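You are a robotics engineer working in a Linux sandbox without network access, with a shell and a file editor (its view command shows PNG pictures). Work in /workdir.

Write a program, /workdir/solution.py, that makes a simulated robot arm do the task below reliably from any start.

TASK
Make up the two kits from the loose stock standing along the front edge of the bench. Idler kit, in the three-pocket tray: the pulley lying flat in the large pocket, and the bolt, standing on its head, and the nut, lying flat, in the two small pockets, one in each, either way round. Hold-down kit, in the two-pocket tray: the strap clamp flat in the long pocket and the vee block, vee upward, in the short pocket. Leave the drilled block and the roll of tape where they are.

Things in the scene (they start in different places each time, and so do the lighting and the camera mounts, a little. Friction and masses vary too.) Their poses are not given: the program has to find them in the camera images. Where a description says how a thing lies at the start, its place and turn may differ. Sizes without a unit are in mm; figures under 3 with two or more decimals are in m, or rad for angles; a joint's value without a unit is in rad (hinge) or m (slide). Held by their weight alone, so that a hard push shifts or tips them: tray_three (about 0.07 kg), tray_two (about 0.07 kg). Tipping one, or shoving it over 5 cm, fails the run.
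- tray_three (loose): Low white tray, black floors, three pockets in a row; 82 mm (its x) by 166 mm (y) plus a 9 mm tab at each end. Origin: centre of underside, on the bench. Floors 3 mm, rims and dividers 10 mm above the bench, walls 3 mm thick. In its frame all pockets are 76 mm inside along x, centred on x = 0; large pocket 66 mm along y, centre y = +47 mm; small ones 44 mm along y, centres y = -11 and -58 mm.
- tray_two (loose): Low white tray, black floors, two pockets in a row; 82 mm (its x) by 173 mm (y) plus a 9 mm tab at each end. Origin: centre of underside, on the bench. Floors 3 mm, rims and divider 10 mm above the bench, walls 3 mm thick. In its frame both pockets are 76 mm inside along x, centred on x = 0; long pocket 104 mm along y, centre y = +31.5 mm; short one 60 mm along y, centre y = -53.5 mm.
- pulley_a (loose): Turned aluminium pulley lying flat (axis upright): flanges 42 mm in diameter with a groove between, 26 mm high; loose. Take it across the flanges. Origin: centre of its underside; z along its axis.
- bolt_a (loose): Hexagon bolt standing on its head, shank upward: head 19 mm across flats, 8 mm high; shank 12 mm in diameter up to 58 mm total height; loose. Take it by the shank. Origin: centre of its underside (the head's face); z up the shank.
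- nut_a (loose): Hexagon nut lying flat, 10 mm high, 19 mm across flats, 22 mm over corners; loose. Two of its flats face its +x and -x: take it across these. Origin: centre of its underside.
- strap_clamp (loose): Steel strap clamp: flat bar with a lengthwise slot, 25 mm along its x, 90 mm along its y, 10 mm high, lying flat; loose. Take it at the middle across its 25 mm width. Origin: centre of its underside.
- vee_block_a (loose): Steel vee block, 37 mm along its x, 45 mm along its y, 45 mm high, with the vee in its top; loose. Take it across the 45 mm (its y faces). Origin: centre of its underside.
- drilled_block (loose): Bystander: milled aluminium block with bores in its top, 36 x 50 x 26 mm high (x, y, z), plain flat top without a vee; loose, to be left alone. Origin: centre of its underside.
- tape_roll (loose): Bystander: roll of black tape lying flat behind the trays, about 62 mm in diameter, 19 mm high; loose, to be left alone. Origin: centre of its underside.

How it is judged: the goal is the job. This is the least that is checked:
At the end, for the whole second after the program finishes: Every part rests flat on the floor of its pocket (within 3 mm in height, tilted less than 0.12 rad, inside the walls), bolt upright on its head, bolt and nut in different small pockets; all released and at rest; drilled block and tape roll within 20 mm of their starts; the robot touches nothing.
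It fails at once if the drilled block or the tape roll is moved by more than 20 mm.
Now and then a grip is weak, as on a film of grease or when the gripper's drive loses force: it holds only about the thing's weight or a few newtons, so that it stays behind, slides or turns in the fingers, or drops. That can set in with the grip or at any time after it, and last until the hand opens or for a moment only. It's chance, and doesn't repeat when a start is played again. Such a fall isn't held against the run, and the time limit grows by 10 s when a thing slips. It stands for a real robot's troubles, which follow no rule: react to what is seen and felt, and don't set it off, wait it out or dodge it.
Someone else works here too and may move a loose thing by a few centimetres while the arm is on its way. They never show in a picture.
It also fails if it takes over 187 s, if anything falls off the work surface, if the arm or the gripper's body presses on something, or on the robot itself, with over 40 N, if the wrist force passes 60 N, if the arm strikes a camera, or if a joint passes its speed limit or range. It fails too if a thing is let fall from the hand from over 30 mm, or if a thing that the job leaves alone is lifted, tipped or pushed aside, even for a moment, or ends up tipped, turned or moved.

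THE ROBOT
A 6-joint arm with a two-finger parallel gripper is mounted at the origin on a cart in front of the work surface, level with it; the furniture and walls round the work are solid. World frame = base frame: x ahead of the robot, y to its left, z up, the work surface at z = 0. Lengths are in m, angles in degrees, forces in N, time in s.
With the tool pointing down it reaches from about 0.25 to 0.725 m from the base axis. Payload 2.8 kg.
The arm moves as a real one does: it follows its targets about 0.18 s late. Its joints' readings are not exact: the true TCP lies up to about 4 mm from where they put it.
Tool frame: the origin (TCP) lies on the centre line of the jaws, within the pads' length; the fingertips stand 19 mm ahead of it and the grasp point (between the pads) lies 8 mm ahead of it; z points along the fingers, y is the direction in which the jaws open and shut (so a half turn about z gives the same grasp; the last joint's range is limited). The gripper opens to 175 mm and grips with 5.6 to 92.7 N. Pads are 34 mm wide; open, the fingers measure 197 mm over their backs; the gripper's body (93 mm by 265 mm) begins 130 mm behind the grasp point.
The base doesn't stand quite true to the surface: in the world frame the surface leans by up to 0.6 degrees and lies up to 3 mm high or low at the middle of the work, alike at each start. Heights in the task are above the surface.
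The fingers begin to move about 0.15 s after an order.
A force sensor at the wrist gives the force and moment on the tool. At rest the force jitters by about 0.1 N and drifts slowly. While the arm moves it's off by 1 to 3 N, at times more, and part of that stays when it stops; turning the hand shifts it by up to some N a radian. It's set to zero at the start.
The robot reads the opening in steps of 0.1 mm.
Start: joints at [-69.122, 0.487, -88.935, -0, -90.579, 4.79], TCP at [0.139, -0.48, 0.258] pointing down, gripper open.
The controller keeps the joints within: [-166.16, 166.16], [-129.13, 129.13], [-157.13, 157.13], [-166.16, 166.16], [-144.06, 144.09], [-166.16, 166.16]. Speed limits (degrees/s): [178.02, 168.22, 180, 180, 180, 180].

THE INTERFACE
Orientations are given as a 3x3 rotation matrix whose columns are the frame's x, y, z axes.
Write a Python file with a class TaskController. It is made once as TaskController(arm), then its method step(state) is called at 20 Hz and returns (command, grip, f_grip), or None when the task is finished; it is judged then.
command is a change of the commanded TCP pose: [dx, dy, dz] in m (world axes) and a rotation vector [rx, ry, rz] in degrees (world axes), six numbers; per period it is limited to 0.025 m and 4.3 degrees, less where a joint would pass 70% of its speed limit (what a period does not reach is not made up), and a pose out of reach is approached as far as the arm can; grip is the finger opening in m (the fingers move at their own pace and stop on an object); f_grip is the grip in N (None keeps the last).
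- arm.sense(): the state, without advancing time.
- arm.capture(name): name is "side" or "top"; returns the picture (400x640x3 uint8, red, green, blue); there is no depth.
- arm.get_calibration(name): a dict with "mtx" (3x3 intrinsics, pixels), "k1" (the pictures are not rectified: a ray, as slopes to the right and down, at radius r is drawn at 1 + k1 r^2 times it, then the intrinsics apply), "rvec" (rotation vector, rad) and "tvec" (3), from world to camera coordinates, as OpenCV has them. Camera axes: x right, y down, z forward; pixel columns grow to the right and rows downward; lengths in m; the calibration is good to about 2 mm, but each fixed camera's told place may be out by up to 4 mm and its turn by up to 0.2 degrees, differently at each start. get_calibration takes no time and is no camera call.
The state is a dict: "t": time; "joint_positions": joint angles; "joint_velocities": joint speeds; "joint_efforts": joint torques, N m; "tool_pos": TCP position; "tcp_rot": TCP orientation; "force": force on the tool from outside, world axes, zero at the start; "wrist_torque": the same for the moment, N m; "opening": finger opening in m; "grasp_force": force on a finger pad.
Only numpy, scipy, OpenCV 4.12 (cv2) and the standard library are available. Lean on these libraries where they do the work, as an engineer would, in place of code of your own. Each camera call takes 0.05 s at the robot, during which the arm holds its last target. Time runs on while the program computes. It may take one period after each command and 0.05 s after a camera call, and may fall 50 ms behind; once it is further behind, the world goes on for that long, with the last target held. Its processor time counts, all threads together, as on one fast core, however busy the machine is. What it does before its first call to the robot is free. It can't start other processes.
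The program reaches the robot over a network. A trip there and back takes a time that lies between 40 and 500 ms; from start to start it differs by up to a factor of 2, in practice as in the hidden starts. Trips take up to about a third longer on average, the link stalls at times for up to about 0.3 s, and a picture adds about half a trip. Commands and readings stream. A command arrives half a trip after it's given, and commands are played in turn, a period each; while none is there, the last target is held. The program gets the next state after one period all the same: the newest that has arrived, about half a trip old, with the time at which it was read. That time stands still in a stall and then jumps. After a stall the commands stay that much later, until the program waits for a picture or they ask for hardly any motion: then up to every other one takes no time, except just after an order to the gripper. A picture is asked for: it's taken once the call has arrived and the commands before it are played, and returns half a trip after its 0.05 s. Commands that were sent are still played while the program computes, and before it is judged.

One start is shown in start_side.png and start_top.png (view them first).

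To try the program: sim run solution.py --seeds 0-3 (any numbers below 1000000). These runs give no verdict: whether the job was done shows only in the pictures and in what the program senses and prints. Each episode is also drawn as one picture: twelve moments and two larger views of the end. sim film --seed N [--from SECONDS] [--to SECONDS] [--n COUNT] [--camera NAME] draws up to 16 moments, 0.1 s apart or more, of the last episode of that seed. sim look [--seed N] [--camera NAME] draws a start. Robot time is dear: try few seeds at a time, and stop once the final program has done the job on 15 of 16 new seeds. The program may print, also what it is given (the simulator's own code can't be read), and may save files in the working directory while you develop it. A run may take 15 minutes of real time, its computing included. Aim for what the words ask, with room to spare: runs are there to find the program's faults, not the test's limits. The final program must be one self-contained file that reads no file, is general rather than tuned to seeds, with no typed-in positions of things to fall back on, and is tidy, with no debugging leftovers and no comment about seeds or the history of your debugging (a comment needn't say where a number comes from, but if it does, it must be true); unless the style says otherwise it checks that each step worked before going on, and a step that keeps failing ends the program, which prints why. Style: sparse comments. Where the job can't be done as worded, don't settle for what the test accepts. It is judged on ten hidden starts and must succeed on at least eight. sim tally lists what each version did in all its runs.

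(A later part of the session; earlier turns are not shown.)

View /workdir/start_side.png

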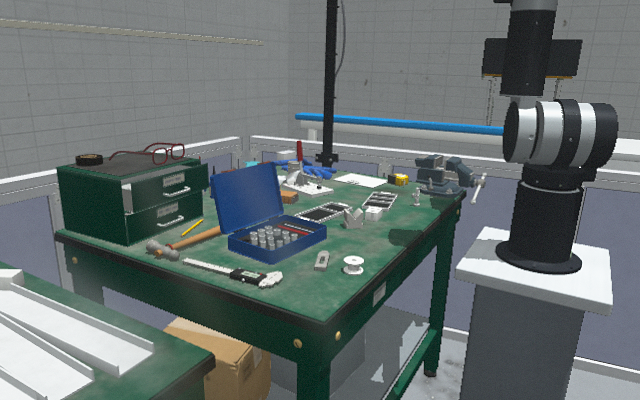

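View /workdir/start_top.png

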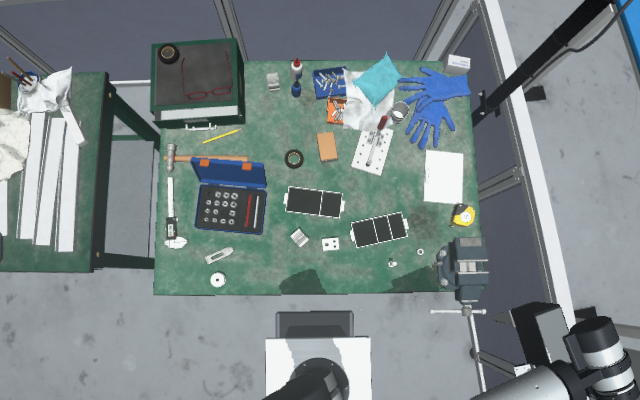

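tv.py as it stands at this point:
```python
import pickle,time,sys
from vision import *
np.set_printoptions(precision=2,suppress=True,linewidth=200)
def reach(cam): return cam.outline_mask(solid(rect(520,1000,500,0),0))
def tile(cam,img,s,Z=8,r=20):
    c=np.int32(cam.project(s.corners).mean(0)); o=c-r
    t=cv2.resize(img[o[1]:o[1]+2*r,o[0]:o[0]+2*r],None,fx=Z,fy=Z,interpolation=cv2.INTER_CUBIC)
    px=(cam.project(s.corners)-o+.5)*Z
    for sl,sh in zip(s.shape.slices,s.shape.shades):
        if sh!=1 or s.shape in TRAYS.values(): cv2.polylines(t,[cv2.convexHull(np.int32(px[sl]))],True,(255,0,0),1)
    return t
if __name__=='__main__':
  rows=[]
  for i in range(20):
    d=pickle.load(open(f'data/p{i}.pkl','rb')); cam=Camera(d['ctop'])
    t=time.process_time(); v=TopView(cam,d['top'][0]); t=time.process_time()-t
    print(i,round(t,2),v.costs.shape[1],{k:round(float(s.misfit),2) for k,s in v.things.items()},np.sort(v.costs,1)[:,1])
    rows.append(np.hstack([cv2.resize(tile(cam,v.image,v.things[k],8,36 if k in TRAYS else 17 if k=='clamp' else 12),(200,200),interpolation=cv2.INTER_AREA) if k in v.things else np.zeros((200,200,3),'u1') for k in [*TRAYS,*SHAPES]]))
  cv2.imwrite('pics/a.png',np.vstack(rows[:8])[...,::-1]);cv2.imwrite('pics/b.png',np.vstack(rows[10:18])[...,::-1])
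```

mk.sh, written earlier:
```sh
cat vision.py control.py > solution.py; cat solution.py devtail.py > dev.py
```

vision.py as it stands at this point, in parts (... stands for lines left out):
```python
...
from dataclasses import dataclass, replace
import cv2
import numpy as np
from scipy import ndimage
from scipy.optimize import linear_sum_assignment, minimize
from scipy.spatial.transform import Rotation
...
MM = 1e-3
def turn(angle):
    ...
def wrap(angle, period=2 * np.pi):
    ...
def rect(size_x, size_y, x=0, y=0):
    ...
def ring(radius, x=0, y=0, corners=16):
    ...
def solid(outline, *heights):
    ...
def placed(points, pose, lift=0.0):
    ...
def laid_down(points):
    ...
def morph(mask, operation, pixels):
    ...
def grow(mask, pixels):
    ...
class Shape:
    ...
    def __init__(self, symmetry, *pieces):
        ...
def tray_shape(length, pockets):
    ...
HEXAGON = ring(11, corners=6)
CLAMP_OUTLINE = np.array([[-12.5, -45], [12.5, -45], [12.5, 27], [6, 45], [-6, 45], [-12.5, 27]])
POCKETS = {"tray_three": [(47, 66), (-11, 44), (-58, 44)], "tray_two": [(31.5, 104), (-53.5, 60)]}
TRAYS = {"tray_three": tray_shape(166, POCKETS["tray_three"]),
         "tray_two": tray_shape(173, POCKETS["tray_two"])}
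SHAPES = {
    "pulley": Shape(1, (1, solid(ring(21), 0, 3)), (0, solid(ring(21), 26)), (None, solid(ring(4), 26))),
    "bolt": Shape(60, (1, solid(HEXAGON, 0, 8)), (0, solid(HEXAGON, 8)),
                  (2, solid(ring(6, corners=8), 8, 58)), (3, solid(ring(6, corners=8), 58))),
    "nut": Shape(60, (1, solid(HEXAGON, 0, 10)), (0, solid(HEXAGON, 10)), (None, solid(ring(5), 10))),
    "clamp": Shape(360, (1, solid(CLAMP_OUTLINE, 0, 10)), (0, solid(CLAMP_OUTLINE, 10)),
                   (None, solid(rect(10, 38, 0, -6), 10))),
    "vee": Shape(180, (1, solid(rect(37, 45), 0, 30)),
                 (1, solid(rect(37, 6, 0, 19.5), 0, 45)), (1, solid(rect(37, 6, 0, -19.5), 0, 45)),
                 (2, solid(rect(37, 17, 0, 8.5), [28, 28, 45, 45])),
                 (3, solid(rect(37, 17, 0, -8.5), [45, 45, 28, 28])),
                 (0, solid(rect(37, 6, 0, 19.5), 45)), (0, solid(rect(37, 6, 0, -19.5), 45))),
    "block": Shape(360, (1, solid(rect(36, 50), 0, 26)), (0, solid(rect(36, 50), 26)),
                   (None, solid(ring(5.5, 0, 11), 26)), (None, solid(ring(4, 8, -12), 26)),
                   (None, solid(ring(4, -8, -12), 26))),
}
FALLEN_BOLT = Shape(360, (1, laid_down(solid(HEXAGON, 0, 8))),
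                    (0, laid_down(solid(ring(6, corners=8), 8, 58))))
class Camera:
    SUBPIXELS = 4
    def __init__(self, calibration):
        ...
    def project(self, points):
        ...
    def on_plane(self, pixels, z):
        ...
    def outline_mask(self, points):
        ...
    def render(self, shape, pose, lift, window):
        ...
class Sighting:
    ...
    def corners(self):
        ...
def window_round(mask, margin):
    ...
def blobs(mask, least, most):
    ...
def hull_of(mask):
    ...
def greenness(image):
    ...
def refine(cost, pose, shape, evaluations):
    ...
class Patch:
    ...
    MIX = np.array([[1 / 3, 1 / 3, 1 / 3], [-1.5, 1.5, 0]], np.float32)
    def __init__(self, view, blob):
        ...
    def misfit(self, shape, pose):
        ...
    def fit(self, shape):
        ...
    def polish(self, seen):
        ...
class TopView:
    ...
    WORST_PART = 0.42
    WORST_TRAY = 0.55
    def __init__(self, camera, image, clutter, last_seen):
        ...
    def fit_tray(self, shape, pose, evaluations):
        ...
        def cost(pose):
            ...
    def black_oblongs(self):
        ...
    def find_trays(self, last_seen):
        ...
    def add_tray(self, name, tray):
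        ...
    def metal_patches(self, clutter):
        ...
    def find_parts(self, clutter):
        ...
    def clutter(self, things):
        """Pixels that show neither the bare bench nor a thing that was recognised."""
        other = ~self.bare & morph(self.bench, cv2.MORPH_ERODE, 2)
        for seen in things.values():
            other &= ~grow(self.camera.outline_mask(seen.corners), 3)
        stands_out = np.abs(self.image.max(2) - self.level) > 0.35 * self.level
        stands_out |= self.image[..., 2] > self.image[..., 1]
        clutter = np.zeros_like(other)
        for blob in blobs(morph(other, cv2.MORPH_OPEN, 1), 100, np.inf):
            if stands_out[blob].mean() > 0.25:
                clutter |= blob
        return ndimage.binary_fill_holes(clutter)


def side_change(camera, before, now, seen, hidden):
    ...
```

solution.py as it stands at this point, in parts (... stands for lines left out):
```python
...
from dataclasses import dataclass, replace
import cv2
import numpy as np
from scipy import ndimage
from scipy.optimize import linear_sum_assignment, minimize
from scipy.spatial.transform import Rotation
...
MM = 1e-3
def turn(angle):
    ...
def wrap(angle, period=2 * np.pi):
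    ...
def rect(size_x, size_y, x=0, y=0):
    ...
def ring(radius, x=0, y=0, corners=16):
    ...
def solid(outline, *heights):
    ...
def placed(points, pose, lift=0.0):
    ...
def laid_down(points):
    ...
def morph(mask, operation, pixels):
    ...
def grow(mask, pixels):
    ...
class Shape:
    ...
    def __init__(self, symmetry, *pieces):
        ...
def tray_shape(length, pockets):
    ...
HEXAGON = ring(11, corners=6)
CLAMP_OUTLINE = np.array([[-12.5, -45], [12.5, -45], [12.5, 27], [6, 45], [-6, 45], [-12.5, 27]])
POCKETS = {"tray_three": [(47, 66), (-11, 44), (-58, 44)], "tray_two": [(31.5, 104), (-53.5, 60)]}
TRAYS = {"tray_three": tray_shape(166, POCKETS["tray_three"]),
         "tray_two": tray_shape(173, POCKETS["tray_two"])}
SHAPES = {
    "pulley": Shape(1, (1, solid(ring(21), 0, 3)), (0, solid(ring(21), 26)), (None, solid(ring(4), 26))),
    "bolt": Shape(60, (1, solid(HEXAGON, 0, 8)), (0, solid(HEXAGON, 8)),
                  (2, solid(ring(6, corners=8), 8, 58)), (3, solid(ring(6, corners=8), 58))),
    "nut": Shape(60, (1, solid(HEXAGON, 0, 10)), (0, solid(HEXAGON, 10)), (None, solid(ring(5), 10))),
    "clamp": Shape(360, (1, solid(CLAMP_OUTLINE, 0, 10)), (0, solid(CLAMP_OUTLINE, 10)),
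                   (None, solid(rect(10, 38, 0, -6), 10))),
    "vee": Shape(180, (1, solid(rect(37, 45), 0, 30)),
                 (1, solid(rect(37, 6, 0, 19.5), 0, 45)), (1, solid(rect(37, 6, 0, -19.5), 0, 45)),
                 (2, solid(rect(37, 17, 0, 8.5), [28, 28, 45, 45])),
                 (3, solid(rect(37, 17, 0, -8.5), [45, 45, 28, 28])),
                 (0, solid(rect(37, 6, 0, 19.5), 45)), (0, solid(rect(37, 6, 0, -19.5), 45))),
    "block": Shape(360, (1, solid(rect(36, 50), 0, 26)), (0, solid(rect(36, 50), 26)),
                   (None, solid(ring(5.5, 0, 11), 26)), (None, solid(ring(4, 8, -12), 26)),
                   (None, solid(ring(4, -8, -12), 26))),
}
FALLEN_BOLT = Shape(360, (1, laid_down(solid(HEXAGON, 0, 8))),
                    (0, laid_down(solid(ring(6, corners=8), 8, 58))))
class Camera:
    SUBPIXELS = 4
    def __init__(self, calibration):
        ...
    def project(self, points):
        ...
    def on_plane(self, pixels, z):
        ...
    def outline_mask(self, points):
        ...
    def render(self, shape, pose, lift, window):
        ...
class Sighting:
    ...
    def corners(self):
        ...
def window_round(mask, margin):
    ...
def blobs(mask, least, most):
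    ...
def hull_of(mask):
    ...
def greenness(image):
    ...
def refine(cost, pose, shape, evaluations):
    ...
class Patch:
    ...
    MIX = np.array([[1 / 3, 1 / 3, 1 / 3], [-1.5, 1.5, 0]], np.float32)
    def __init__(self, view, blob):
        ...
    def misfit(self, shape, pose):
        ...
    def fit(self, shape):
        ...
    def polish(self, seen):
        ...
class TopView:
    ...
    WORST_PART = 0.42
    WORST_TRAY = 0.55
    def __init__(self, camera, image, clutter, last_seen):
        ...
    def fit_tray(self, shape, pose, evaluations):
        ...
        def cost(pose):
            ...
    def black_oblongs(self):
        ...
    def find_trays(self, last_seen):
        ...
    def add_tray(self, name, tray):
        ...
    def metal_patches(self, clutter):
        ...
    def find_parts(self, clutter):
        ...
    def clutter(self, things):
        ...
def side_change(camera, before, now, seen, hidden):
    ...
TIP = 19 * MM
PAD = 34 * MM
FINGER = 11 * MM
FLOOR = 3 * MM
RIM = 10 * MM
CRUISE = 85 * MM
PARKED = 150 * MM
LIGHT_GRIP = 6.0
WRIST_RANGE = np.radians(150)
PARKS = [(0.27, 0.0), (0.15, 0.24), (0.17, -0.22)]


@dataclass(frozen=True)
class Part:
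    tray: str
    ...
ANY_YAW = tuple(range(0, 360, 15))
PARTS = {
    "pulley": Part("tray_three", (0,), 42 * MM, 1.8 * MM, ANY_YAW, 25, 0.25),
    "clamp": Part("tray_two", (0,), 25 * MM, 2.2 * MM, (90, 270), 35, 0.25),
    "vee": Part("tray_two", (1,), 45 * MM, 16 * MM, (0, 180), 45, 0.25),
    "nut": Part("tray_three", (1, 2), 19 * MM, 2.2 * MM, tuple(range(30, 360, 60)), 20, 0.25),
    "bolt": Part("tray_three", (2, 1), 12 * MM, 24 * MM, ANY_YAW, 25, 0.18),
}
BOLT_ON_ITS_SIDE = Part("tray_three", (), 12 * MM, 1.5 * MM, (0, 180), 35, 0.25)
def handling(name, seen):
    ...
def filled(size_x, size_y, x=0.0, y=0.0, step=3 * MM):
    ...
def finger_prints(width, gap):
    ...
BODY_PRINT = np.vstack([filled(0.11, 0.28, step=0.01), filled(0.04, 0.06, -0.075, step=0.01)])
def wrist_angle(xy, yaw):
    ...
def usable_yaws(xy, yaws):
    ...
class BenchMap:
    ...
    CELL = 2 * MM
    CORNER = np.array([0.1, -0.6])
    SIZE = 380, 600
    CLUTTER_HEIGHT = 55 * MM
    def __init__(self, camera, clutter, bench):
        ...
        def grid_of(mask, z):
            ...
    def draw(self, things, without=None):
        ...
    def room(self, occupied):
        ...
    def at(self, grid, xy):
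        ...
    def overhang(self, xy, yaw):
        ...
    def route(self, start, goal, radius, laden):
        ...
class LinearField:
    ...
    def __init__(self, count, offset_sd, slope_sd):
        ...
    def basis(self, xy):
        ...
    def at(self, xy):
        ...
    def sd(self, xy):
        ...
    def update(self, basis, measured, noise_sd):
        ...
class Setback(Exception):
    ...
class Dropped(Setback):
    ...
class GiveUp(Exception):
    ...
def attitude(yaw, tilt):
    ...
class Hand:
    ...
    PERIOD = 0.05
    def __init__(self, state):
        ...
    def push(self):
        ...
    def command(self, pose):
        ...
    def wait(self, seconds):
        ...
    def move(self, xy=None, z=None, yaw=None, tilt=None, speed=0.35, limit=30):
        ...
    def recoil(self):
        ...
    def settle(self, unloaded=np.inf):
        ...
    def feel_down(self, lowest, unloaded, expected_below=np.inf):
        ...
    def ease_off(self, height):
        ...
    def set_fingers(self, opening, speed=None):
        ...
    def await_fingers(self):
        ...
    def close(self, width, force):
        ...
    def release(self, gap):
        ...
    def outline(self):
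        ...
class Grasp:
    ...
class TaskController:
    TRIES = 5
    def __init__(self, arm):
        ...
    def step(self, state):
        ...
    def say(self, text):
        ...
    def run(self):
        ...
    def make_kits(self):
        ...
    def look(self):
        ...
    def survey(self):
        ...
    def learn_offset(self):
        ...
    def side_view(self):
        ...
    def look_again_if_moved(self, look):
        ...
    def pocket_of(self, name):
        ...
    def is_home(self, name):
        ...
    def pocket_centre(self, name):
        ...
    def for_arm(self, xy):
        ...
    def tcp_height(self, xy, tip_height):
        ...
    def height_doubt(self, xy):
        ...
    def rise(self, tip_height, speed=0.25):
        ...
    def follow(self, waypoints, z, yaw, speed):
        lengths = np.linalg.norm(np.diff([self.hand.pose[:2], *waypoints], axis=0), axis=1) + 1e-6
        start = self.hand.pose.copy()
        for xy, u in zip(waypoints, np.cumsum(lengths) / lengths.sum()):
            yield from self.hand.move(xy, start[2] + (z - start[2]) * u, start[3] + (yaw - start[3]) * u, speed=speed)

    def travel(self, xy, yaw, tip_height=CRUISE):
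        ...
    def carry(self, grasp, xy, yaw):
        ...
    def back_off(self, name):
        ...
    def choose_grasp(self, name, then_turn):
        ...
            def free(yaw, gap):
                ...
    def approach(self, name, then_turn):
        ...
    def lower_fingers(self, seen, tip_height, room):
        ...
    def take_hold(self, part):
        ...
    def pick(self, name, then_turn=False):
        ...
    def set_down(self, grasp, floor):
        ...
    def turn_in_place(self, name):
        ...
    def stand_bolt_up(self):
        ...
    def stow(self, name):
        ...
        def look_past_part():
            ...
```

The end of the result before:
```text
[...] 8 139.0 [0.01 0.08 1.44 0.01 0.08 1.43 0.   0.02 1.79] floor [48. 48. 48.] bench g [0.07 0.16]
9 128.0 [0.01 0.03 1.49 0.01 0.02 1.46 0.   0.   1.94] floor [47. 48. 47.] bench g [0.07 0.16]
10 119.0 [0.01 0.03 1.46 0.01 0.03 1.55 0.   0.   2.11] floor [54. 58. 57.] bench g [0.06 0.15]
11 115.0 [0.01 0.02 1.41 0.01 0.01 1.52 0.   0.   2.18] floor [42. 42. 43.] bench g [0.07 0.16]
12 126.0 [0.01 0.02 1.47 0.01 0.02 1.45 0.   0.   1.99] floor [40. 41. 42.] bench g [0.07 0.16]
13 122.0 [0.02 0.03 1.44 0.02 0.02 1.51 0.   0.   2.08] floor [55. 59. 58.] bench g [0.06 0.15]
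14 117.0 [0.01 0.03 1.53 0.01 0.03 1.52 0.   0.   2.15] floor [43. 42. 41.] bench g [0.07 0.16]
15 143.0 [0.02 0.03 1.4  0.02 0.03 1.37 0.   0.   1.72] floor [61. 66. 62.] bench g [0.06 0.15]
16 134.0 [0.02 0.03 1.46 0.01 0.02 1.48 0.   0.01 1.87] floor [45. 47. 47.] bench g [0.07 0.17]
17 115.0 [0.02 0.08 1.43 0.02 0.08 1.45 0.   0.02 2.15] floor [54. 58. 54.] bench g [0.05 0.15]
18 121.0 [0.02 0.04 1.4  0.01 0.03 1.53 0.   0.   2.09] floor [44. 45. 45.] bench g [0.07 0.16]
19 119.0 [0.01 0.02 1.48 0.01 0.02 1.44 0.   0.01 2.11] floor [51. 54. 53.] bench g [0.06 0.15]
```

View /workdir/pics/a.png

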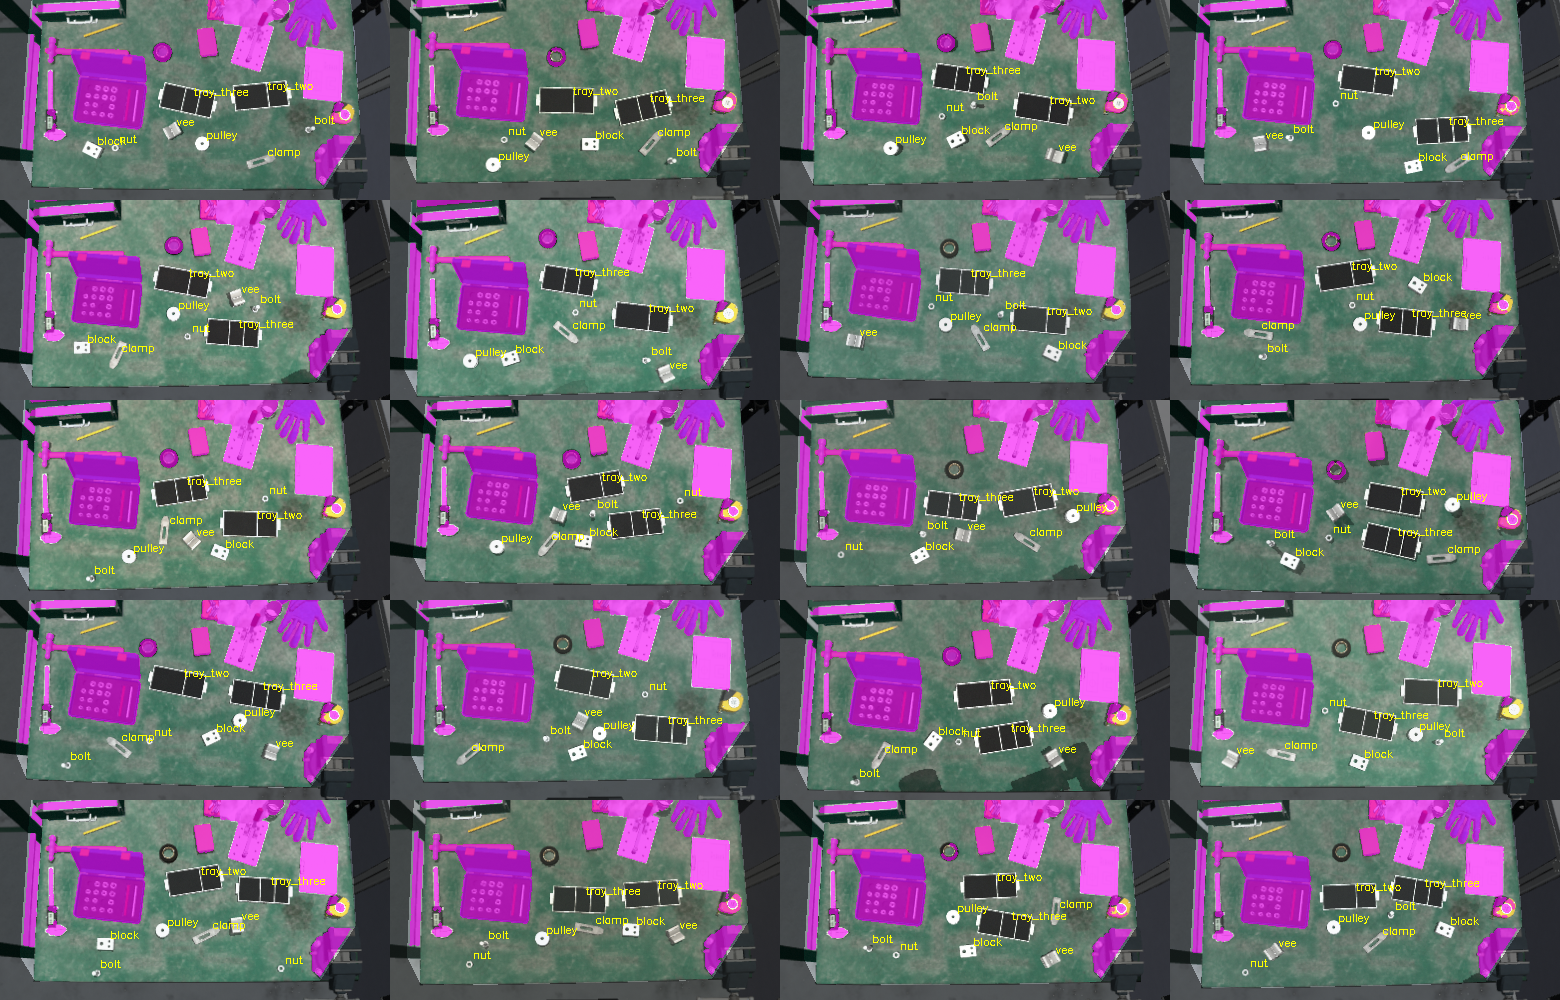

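```bash
cd /workdir; sed -i 's/for blob in blobs(morph(other, cv2.MORPH_OPEN, 1), 100, np.inf):/for blob in blobs(morph(morph(other, cv2.MORPH_CLOSE, 1), cv2.MORPH_OPEN, 1), 100, np.inf):/' vision.py
cat > inj.py <<'E'

_Dev = TaskController
PLAN = @PLAN@
for _k in [k for k in PARTS if k not in PLAN and k != 'pulley']: del PARTS[_k]
class TaskController(_Dev):
    """Test only: puts parts down badly, as a drop would leave them."""
    def stow(s, name):
        how = PLAN.get(name)
        if not how:
            return (yield from super().stow(name))
        PLAN[name] = None
        g = yield from s.pick(name)
        c = s.pocket_centre(name); tr = s.things[PARTS[name].tray]
        if how == 'topple':
            yield from s.rise(45 * MM)
            yield from s.hand.move(tilt=0.6)
            yield from s.hand.move(z=s.tcp_height(g.xy, 35 * MM), speed=.1)
        else:
            dx, dy, dyaw = how
            yield from s.carry(g, s.for_arm(c + turn(tr.pose[2]) @ [dx * MM, dy * MM]), tr.pose[2] + np.radians(90 + dyaw))
            yield from s.hand.move(z=s.tcp_height(c, 22 * MM + g.tip_height), speed=.1)
        yield from s.hand.settle()
        s.hand.opening = s.hand.held_width + 12 * MM; s.hand.held_width = None
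        yield from s.hand.wait(1.0)
        raise Dropped('injected')
E
sh mk.sh; (cat dev.py; sed "s/@PLAN@/{'bolt':'topple','vee':(-30,10,30)}/" inj.py) > t1.py; (cat dev.py; sed "s/@PLAN@/{'pulley':(-28,-15,0),'clamp':(-20,12,35),'nut':(-20,19,20)}/" inj.py) > t2.py; (sim run t1.py --seeds 5 > o1 &  sim run t2.py --seeds 6 > o2; wait); cat o1 o2
```

```text
seed 5: stopped at 53.14 s: the force at the wrist passed 60 N (53.14 s, 1.18 s of it while the program computed)
  peaks (forces smoothed over 0.04 s; joint_speed as a share of its limit): {'wrist_N': 61.82, 'joint_speed': 0.49}
  printed:
       0.0 s  look moved={} missing= worst=0.18
      13.5 s  picked pulley w=41.2 F=25.0 tip=2.0 yaw=51
      24.5 s  look moved={} missing= worst=0.19
             pulley in pocket [ 42.8 145.1] yaw -82.4 offset [-0.3 -1.1] surf [-3.3 -0.2 -0.5]
      32.6 s  picked pulley w=41.1 F=25.0 tip=2.0 yaw=62
      43.7 s  look moved={'pulley': [-57.1, -139.7]} missing= worst=0.18
             pulley in pocket [-0.3  0.4] yaw 52.7 offset [-0.4 -0.8] surf [-3.2 -0.5 -1.3]
      49.9 s  picked vee w=44.8 F=45.0 tip=16.3 yaw=108
seed 5 drawn, picture: /workdir/pics/film_29_5.png
1 run
seed 6: stopped at 44.76 s: the force at the wrist passed 60 N (44.76 s, 0.81 s of it while the program computed)
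  peaks (forces smoothed over 0.04 s; joint_speed as a share of its limit): {'wrist_N': 61.03, 'joint_speed': 0.42}
  printed:
       0.0 s  look moved={} missing= worst=0.09
      14.1 s  pulley: the grip is weak
      17.0 s  look moved={'pulley': [2.6, -2.1]} missing= worst=0.08
      24.9 s  picked pulley w=41.1 F=25.0 tip=2.0 yaw=47
      35.6 s  look moved={'pulley': [0.9, -1.7]} missing= worst=0.08
             pulley in pocket [-140.1   -2.6] yaw 11.8 offset [ 1.3 -1.8] surf [-3.1  0.2 -0.6]
      41.1 s  picked pulley w=41.1 F=25.0 tip=2.1 yaw=54
seed 6 drawn, picture: /workdir/pics/film_28_6.png
1 run
```

```bash
cd /workdir; sim film --seed 5 --from 51 --to 53.2 --n 6 --camera side;  sim film --seed 6 --from 42.5 --to 44.8 --n 6 --camera side; sed -n '/def carry/,/def back_off/p' solution.py
```

```text
picture: /workdir/pics/part_0_5.png
picture: /workdir/pics/part_1_6.png
    def carry(self, grasp, xy, yaw):
        """Carries a part high enough that it clears everything even if it slides down in the fingers."""
        part, shape = handling(grasp.name, grasp.seen), grasp.seen.shape
        radius = max(shape.radius, np.hypot(PAD / 2, part.width / 2 + FINGER))
        waypoints, highest = self.map.route(self.hand.pose[:2], xy, radius, laden=True)
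        tip_height = max(highest, RIM) + shape.height + 10 * MM
        self.hand.force = part.grip
        yield from self.rise(tip_height, speed=0.1)
        yield from self.follow(waypoints, self.tcp_height(xy, tip_height), yaw, part.speed)

    def back_off(self, name):
```

View /workdir/pics/part_1_6.png

View /workdir/pics/part_0_5.png

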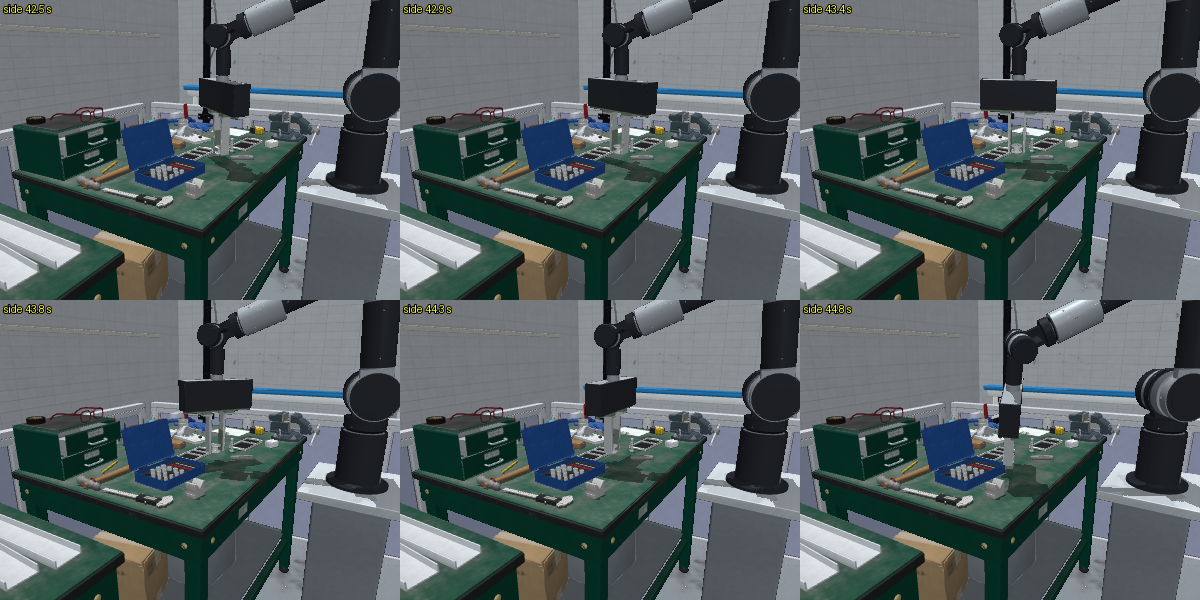

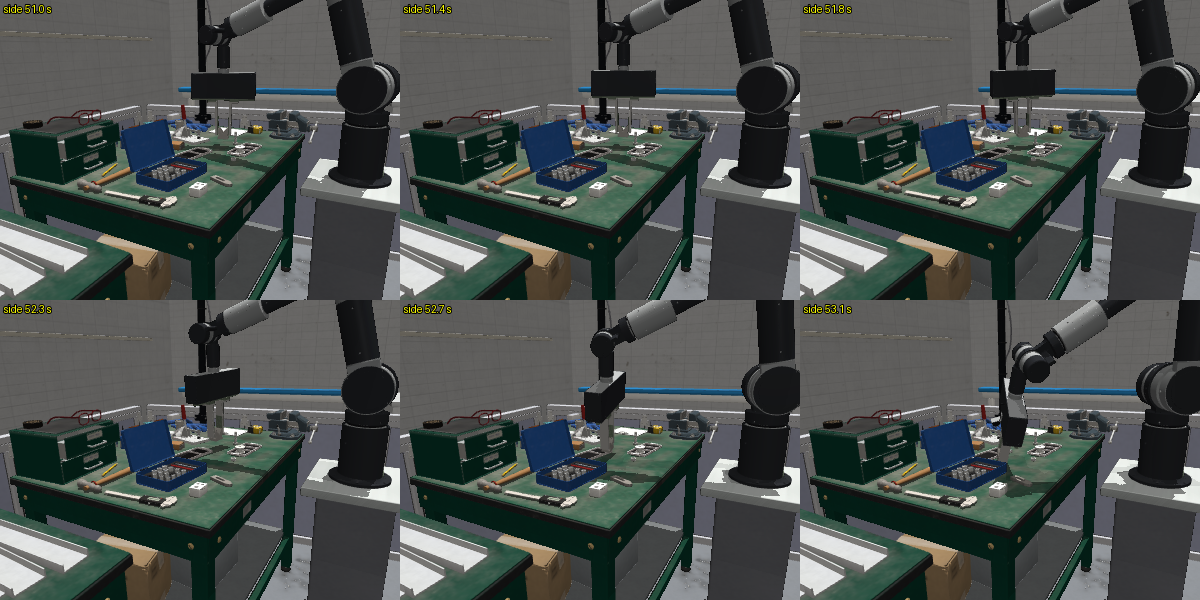

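```bash
cd /workdir; python3 - <<'E'
def rep(s,a,b):
    assert a in s,a
    return s.replace(a,b)
s=open('control.py').read()
s=rep(s,"WRIST_RANGE = np.radians(150)","WRIST_RANGE = np.radians(140)")
s=rep(s,'''            yield from self.hand.move(xy, start[2] + (z - start[2]) * u, start[3] + (yaw - start[3]) * u, speed=speed)
''','''            height, heading = start[2:4] + ([z, yaw] - start[2:4]) * u
            limit = WRIST_RANGE + 0.05
            heading = np.clip(heading, wrist_angle(xy, limit), wrist_angle(xy, -limit))
            yield from self.hand.move(xy, height, heading, speed=speed)
''')
open('control.py','w').write(s)
E
sed -i 's/tr.pose\[2\] + np.radians(90 + dyaw))/wrap(tr.pose[2], np.pi) + np.radians(np.copysign(90, g.yaw) + dyaw))/' inj.py
sh mk.sh; (cat dev.py; sed "s/@PLAN@/{'bolt':'topple','vee':(-30,10,30)}/" inj.py) > t1.py; (cat dev.py; sed "s/@PLAN@/{'pulley':(-28,-15,0),'clamp':(-20,12,25),'nut':(-20,19,20)}/" inj.py) > t2.py; (sim run t1.py --seeds 5 > o1 &  sim run t2.py --seeds 6 > o2; wait); cat o1 o2
```

```text
seed 5: ran (103.01 s, 3.86 s of it while the program computed)
  peaks (forces smoothed over 0.04 s; joint_speed as a share of its limit): {'wrist_N': 14.92, 'joint_speed': 0.49}
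  printed:
       0.0 s  look moved={} missing= worst=0.18
      14.2 s  picked pulley w=41.3 F=12.9 tip=2.0 yaw=51
      25.2 s  look moved={} missing= worst=0.18
             pulley in pocket [ 42.8 145.1] yaw -84.1 offset [-0.3 -1. ] surf [-3.2 -0.2 -0.5]
      33.3 s  picked pulley w=41.1 F=25.0 tip=2.0 yaw=60
      44.4 s  look moved={'pulley': [-57.3, -139.7]} missing= worst=0.18
             pulley in pocket [-0.5  0.4] yaw -83.7 offset [-0.5 -0.7] surf [-3.2 -0.6 -1.3]
      51.0 s  picked vee w=44.8 F=45.0 tip=16.3 yaw=109
      55.0 s  vee: injected
      57.8 s  look moved={'vee': [32.0, 126.4]} missing= worst=0.18
      64.3 s  vee: the fingers closed at 48.5 mm
      68.0 s  look moved={'vee': [2.1, 0.4]} missing= worst=0.18
      74.6 s  vee: the fingers closed at 47.7 mm
      78.3 s  look moved={'vee': [2.3, -0.9]} missing= worst=0.18
      84.9 s  vee: the fingers closed at 47.0 mm
      88.6 s  look moved={'vee': [1.5, 0.1]} missing= worst=0.18
      95.8 s  vee: the grip is weak
      99.5 s  look moved={'vee': [1.5, -0.7]} missing= worst=0.18
      99.5 s  stopped: the vee is not in its pocket after 5 tries
    logs/r7.pkl
seed 5 drawn, picture: /workdir/pics/film_31_5.png
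1 run
seed 6: stopped at 100.03 s: the arm or the gripper's body pressed on something with over 40 N (gripper body/arm wrist3 on socket_case_c8) (100.03 s, 2.64 s of it while the program computed)
  peaks (forces smoothed over 0.04 s; joint_speed as a share of its limit): {'wrist_N': 35.11, 'joint_speed': 0.56}
  printed:
       0.0 s  look moved={} missing= worst=0.09
      13.6 s  picked pulley w=41.1 F=25.0 tip=2.0 yaw=51
      17.2 s  pulley: the part slipped out of the fingers
      21.3 s  look moved={'pulley': [-6.4, 1.8]} missing= worst=0.09
      29.3 s  picked pulley w=41.0 F=25.0 tip=2.1 yaw=52
      32.4 s  pulley: the part slipped out of the fingers
      36.3 s  look moved={'pulley': [-6.9, 2.7]} missing= worst=0.08
      41.8 s  picked pulley w=41.2 F=25.0 tip=2.1 yaw=48
      45.7 s  pulley: injected
      48.3 s  look moved={'pulley': [134.7, -22.6]} missing= worst=0.08
      54.4 s  picked pulley w=43.1 F=24.2 tip=10.3 yaw=96
      63.4 s  look moved={'pulley': [22.8, 10.0]} missing= worst=0.09
             pulley in pocket [-0.   0.4] yaw 11.7 offset [0.6 0.1] surf [-3.2 -1.2 -0.5]
      71.3 s  picked clamp w=24.8 F=35.0 tip=2.6 yaw=31
      75.9 s  clamp: injected
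      78.8 s  look moved={'clamp': [46.0, -149.6]} missing= worst=0.08
      85.0 s  picked clamp w=24.1 F=34.9 tip=10.3 yaw=109
      94.6 s  look moved={'clamp': [17.8, -8.5]} missing= worst=0.08
             clamp in pocket [1.3 1.8] yaw 0.1 offset [1.5 0.6] surf [-3.4 -2.9  3. ]
seed 6 drawn, picture: /workdir/pics/film_30_6.png
1 run
```

```bash
cd /workdir; sim film --seed 6 --from 98.5 --to 100.03 --n 2 --camera side; sim film --seed 6 --from 15.6 --to 17.6 --n 9 --camera side
cat > carve.py <<'E'
from tv import *
xs,ys=np.arange(.9,.2,-.004),np.arange(.6,-.6,-.004); X,Y=np.meshgrid(xs,ys,indexing='ij')
rows=[]
for i in (0,6,8,14):
    d=pickle.load(open(f'data/p{i}.pkl','rb')); cams=[Camera(d['ctop']),Camera(d['cside'])]; ims=[d['top'][0],d['side'][0]]
    row=[]
    for z in (.11,.125,.14,.155,.17):
        a,b=[cv2.remap(im,np.float32(c.project(np.c_[X.ravel(),Y.ravel(),X.ravel()*0+z]).reshape(*X.shape,2)),None,1).astype('f') for c,im in zip(cams,ims)]
        ca,cb=a/(a.sum(2,keepdims=True)+1),b/(b.sum(2,keepdims=True)+1)
        m=(np.abs(ca-cb).sum(2)<.15)&(np.ptp(ca,axis=2)>.2)&(ca.argmax(2)!=1)
        m=morph(m,cv2.MORPH_OPEN,1)
        o=a.copy(); o[m]=(255,0,0); row.append(o)
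        k=m&(X<.75)&(Y>0)
        if k.any(): print(i,z,'x',X[k].min().round(3),'y',Y[k].min().round(3))
    rows.append(np.hstack(row))
cv2.imwrite('pics/a.png',np.uint8(np.vstack(rows))[...,::-1])
d=pickle.load(open('data/p0.pkl','rb'))
def tri(a,b):
    Ps=[];us=[]
    for c,u in((d['ctop'],a),(d['cside'],b)):
        Ps.append(np.c_[cv2.Rodrigues(c['rvec'])[0],c['tvec']]);us.append(cv2.undistortPoints(np.array([[u]],float),c['mtx'],np.array([c['k1'],0,0,0])).reshape(2,1))
    X=cv2.triangulatePoints(*Ps,*us);return (X[:3]/X[3]).ravel().round(3).tolist()
print('vise jaw',tri((410+372/7,200+480/7),(390+(1025-770)/7,110+355/7)),tri((410+608/7,200+480/7),(390+(1080-770)/7,110+335/7)))
E
python3 carve.py
```

View /workdir/pics/a.png

View /workdir/pics/film_30_6.png

```text
picture: /workdir/pics/part_2_6.png
picture: /workdir/pics/part_3_6.png
0 0.11 x 0.6 y 0.152
0 0.125 x 0.596 y 0.152
0 0.14 x 0.592 y 0.148
0 0.155 x 0.58 y 0.144
0 0.17 x 0.596 y 0.204
6 0.11 x 0.604 y 0.168
6 0.125 x 0.604 y 0.26
6 0.14 x 0.596 y 0.172
6 0.155 x 0.588 y 0.144
6 0.17 x 0.576 y 0.144
8 0.11 x 0.592 y 0.152
8 0.125 x 0.596 y 0.152
8 0.14 x 0.592 y 0.152
8 0.155 x 0.588 y 0.152
8 0.17 x 0.584 y 0.156
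14 0.11 x 0.596 y 0.16
14 0.125 x 0.592 y 0.156
14 0.14 x 0.592 y 0.156
14 0.155 x 0.58 y 0.152
14 0.17 x 0.584 y 0.184
vise jaw [0.372, -0.394, 0.114] [0.373, -0.497, 0.108]
```

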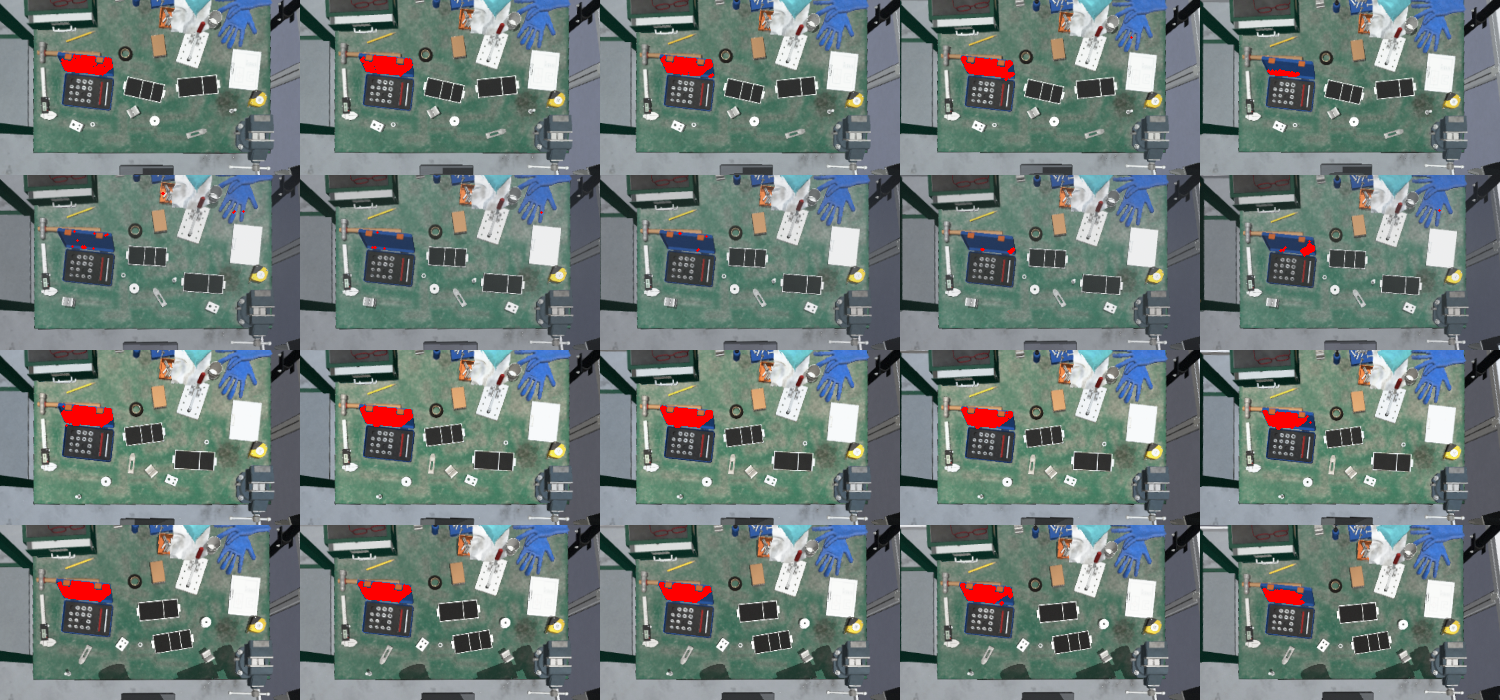

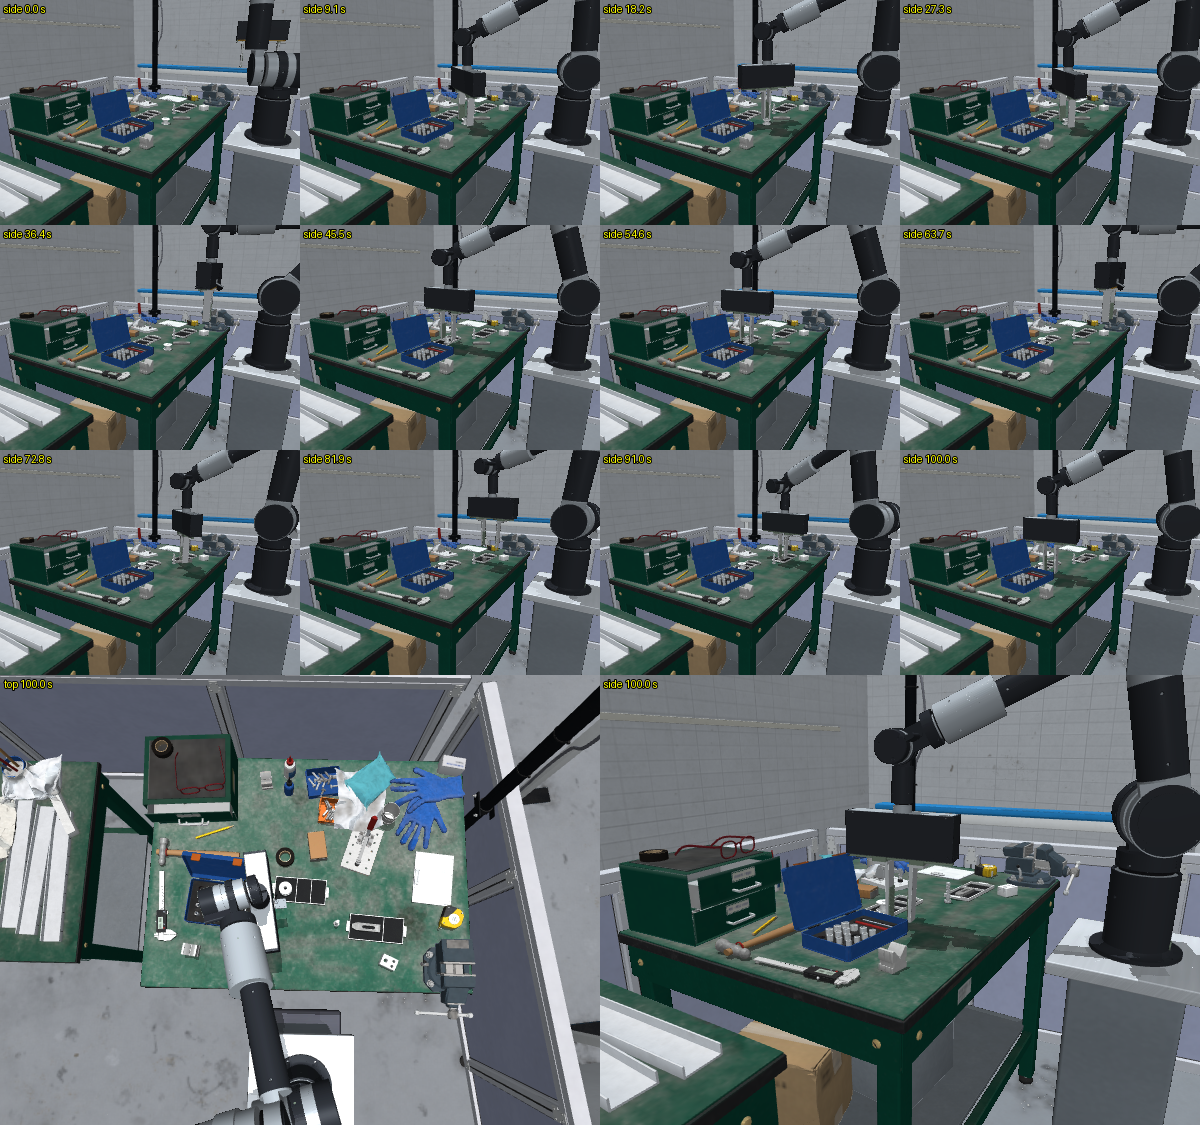

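```bash
cd /workdir; cat > lid.py <<'E'
import pickle
from solution import *
body=filled(.093,.265,step=.004); ims=[]
for i in range(20):
    d=pickle.load(open(f'data/p{i}.pkl','rb')); cam=Camera(d['ctop']); im=d['top'][0]
    v=TopView(cam,im,None,{}); r,g,b=cv2.split(im.astype('f'))
    blue=morph(b>1.25*g,cv2.MORPH_OPEN,3)&v.bench
    P=cam.on_plane(np.argwhere(blue)[:,::-1],.16); P=P[(P[:,0]<.72)&(P[:,1]>0)]
    from scipy.spatial import cKDTree
    T=cKDTree(P); T2=cKDTree(P[P[:,0]>.63]); o=[]
    for n in('pulley','clamp'):
        t=v.things[PARTS[n].tray]; c=t.pose[:2]+turn(t.pose[2])[:,1]*POCKETS[PARTS[n].tray][0][0]*MM
        q=body@turn(t.pose[2]+np.pi/2).T+c
        o.append((n,np.round(t.pose[:2],3).tolist(),round(np.degrees(wrap(t.pose[2]))),int(T.query(q)[0].min()*1e3),int(T2.query(q)[0].min()*1e3)))
    for n in('clamp','vee'):
        s=v.things[n]; q=body@turn(s.pose[2]+np.radians(PARTS[n].yaws[0])).T+s.pose[:2]; o.append((n,int(T.query(q)[0].min()*1e3),int(T2.query(q)[0].min()*1e3)))
    print(i,P.min(0).round(3),o)
    im=im.copy(); im[blue]=(255,0,0); ims.append(im[60:260,140:480])
cv2.imwrite('pics/a.png',np.vstack([np.hstack(ims[i:i+5]) for i in range(0,20,5)])[...,::-1])
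E
python3 lid.py
```

View /workdir/pics/a.png

View /workdir/pics/part_3_6.png

```text
0 [0.579 0.144] [('pulley', [0.56, 0.024], -13, 31, 42), ('clamp', [0.575, -0.208], 6, 268, 269), ('clamp', 285, 304), ('vee', 103, 139)]
1 [0.577 0.146] [('pulley', [0.501, -0.2], 11, 228, 234), ('clamp', [0.528, 0.039], -2, 30, 38), ('clamp', 276, 305), ('vee', 75, 113)]
2 [0.584 0.143] [('pulley', [0.613, 0.035], -10, 9, 21), ('clamp', [0.507, -0.228], -11, 302, 316), ('clamp', 138, 170), ('vee', 320, 345)]
3 [0.583 0.139] [('pulley', [0.441, -0.253], 2, 293, 304), ('clamp', [0.605, -0.02], -9, 76, 88), ('clamp', 366, 391), ('vee', 44, 88)]
4 [0.574 0.142] [('pulley', [0.443, -0.133], -6, 194, 206), ('clamp', [0.612, 0.023], -11, 33, 47), ('clamp', 116, 151), ('vee', 209, 209)]
5 [0.573 0.143] [('pulley', [0.629, 0.028], -11, 11, 25), ('clamp', [0.505, -0.198], -8, 271, 283), ('clamp', 111, 145), ('vee', 341, 368)]
6 [0.582 0.139] [('pulley', [0.598, 0.013], -3, 32, 41), ('clamp', [0.48, -0.23], -4, 298, 308), ('clamp', 192, 230), ('vee', 154, 185)]
7 [0.582 0.144] [('pulley', [0.468, -0.16], -7, 223, 233), ('clamp', [0.618, 0.026], 8, 40, 40), ('clamp', 19, 58), ('vee', 349, 364)]
8 [0.573 0.141] [('pulley', [0.585, 0.025], 7, 20, 20), ('clamp', [0.472, -0.193], -3, 262, 270), ('clamp', 54, 109), ('vee', 88, 124)]
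9 [0.584 0.144] [('pulley', [0.478, -0.16], 7, 195, 202), ('clamp', [0.597, -0.03], 11, 89, 89), ('clamp', 56, 101), ('vee', 0, 41)]
10 [0.583 0.145] [('pulley', [0.528, 0.04], -9, 20, 32), ('clamp', [0.539, -0.203], 9, 254, 256), ('clamp', 336, 364), ('vee', 81, 125)]
11 [0.568 0.142] [('pulley', [0.437, -0.092], -12, 166, 183), ('clamp', [0.567, -0.103], -9, 166, 181), ('clamp', 337, 357), ('vee', 41, 86)]
12 [0.577 0.145] [('pulley', [0.572, -0.22], -8, 270, 281), ('clamp', [0.608, 0.036], -10, 25, 37), ('clamp', 48, 101), ('vee', 400, 418)]
13 [0.582 0.143] [('pulley', [0.436, -0.24], -6, 303, 314), ('clamp', [0.59, -0.006], -13, 67, 81), ('clamp', 133, 146), ('vee', 131, 154)]
14 [0.573 0.145] [('pulley', [0.446, -0.098], 9, 131, 153), ('clamp', [0.582, -0.036], 5, 102, 105), ('clamp', 117, 141), ('vee', 303, 330)]
15 [0.579 0.144] [('pulley', [0.474, -0.012], -11, 81, 96), ('clamp', [0.57, -0.213], -4, 279, 288), ('clamp', 73, 113), ('vee', 113, 135)]
16 [0.572 0.138] [('pulley', [0.571, -0.233], -4, 278, 287), ('clamp', [0.604, -0.008], 9, 67, 67), ('clamp', 103, 138), ('vee', 215, 227)]
17 [0.58  0.144] [('pulley', [0.534, 0.01], -3, 43, 51), ('clamp', [0.548, -0.218], 3, 281, 284), ('clamp', 140, 156), ('vee', 331, 348)]
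18 [0.574 0.144] [('pulley', [0.467, -0.093], -11, 162, 175), ('clamp', [0.592, -0.048], 2, 113, 118), ('clamp', 274, 287), ('vee', 343, 378)]
19 [0.582 0.148] [('pulley', [0.578, -0.186], -11, 236, 250), ('clamp', [0.566, 0.037], 1, 32, 37), ('clamp', 121, 157), ('vee', 75, 122)]
```

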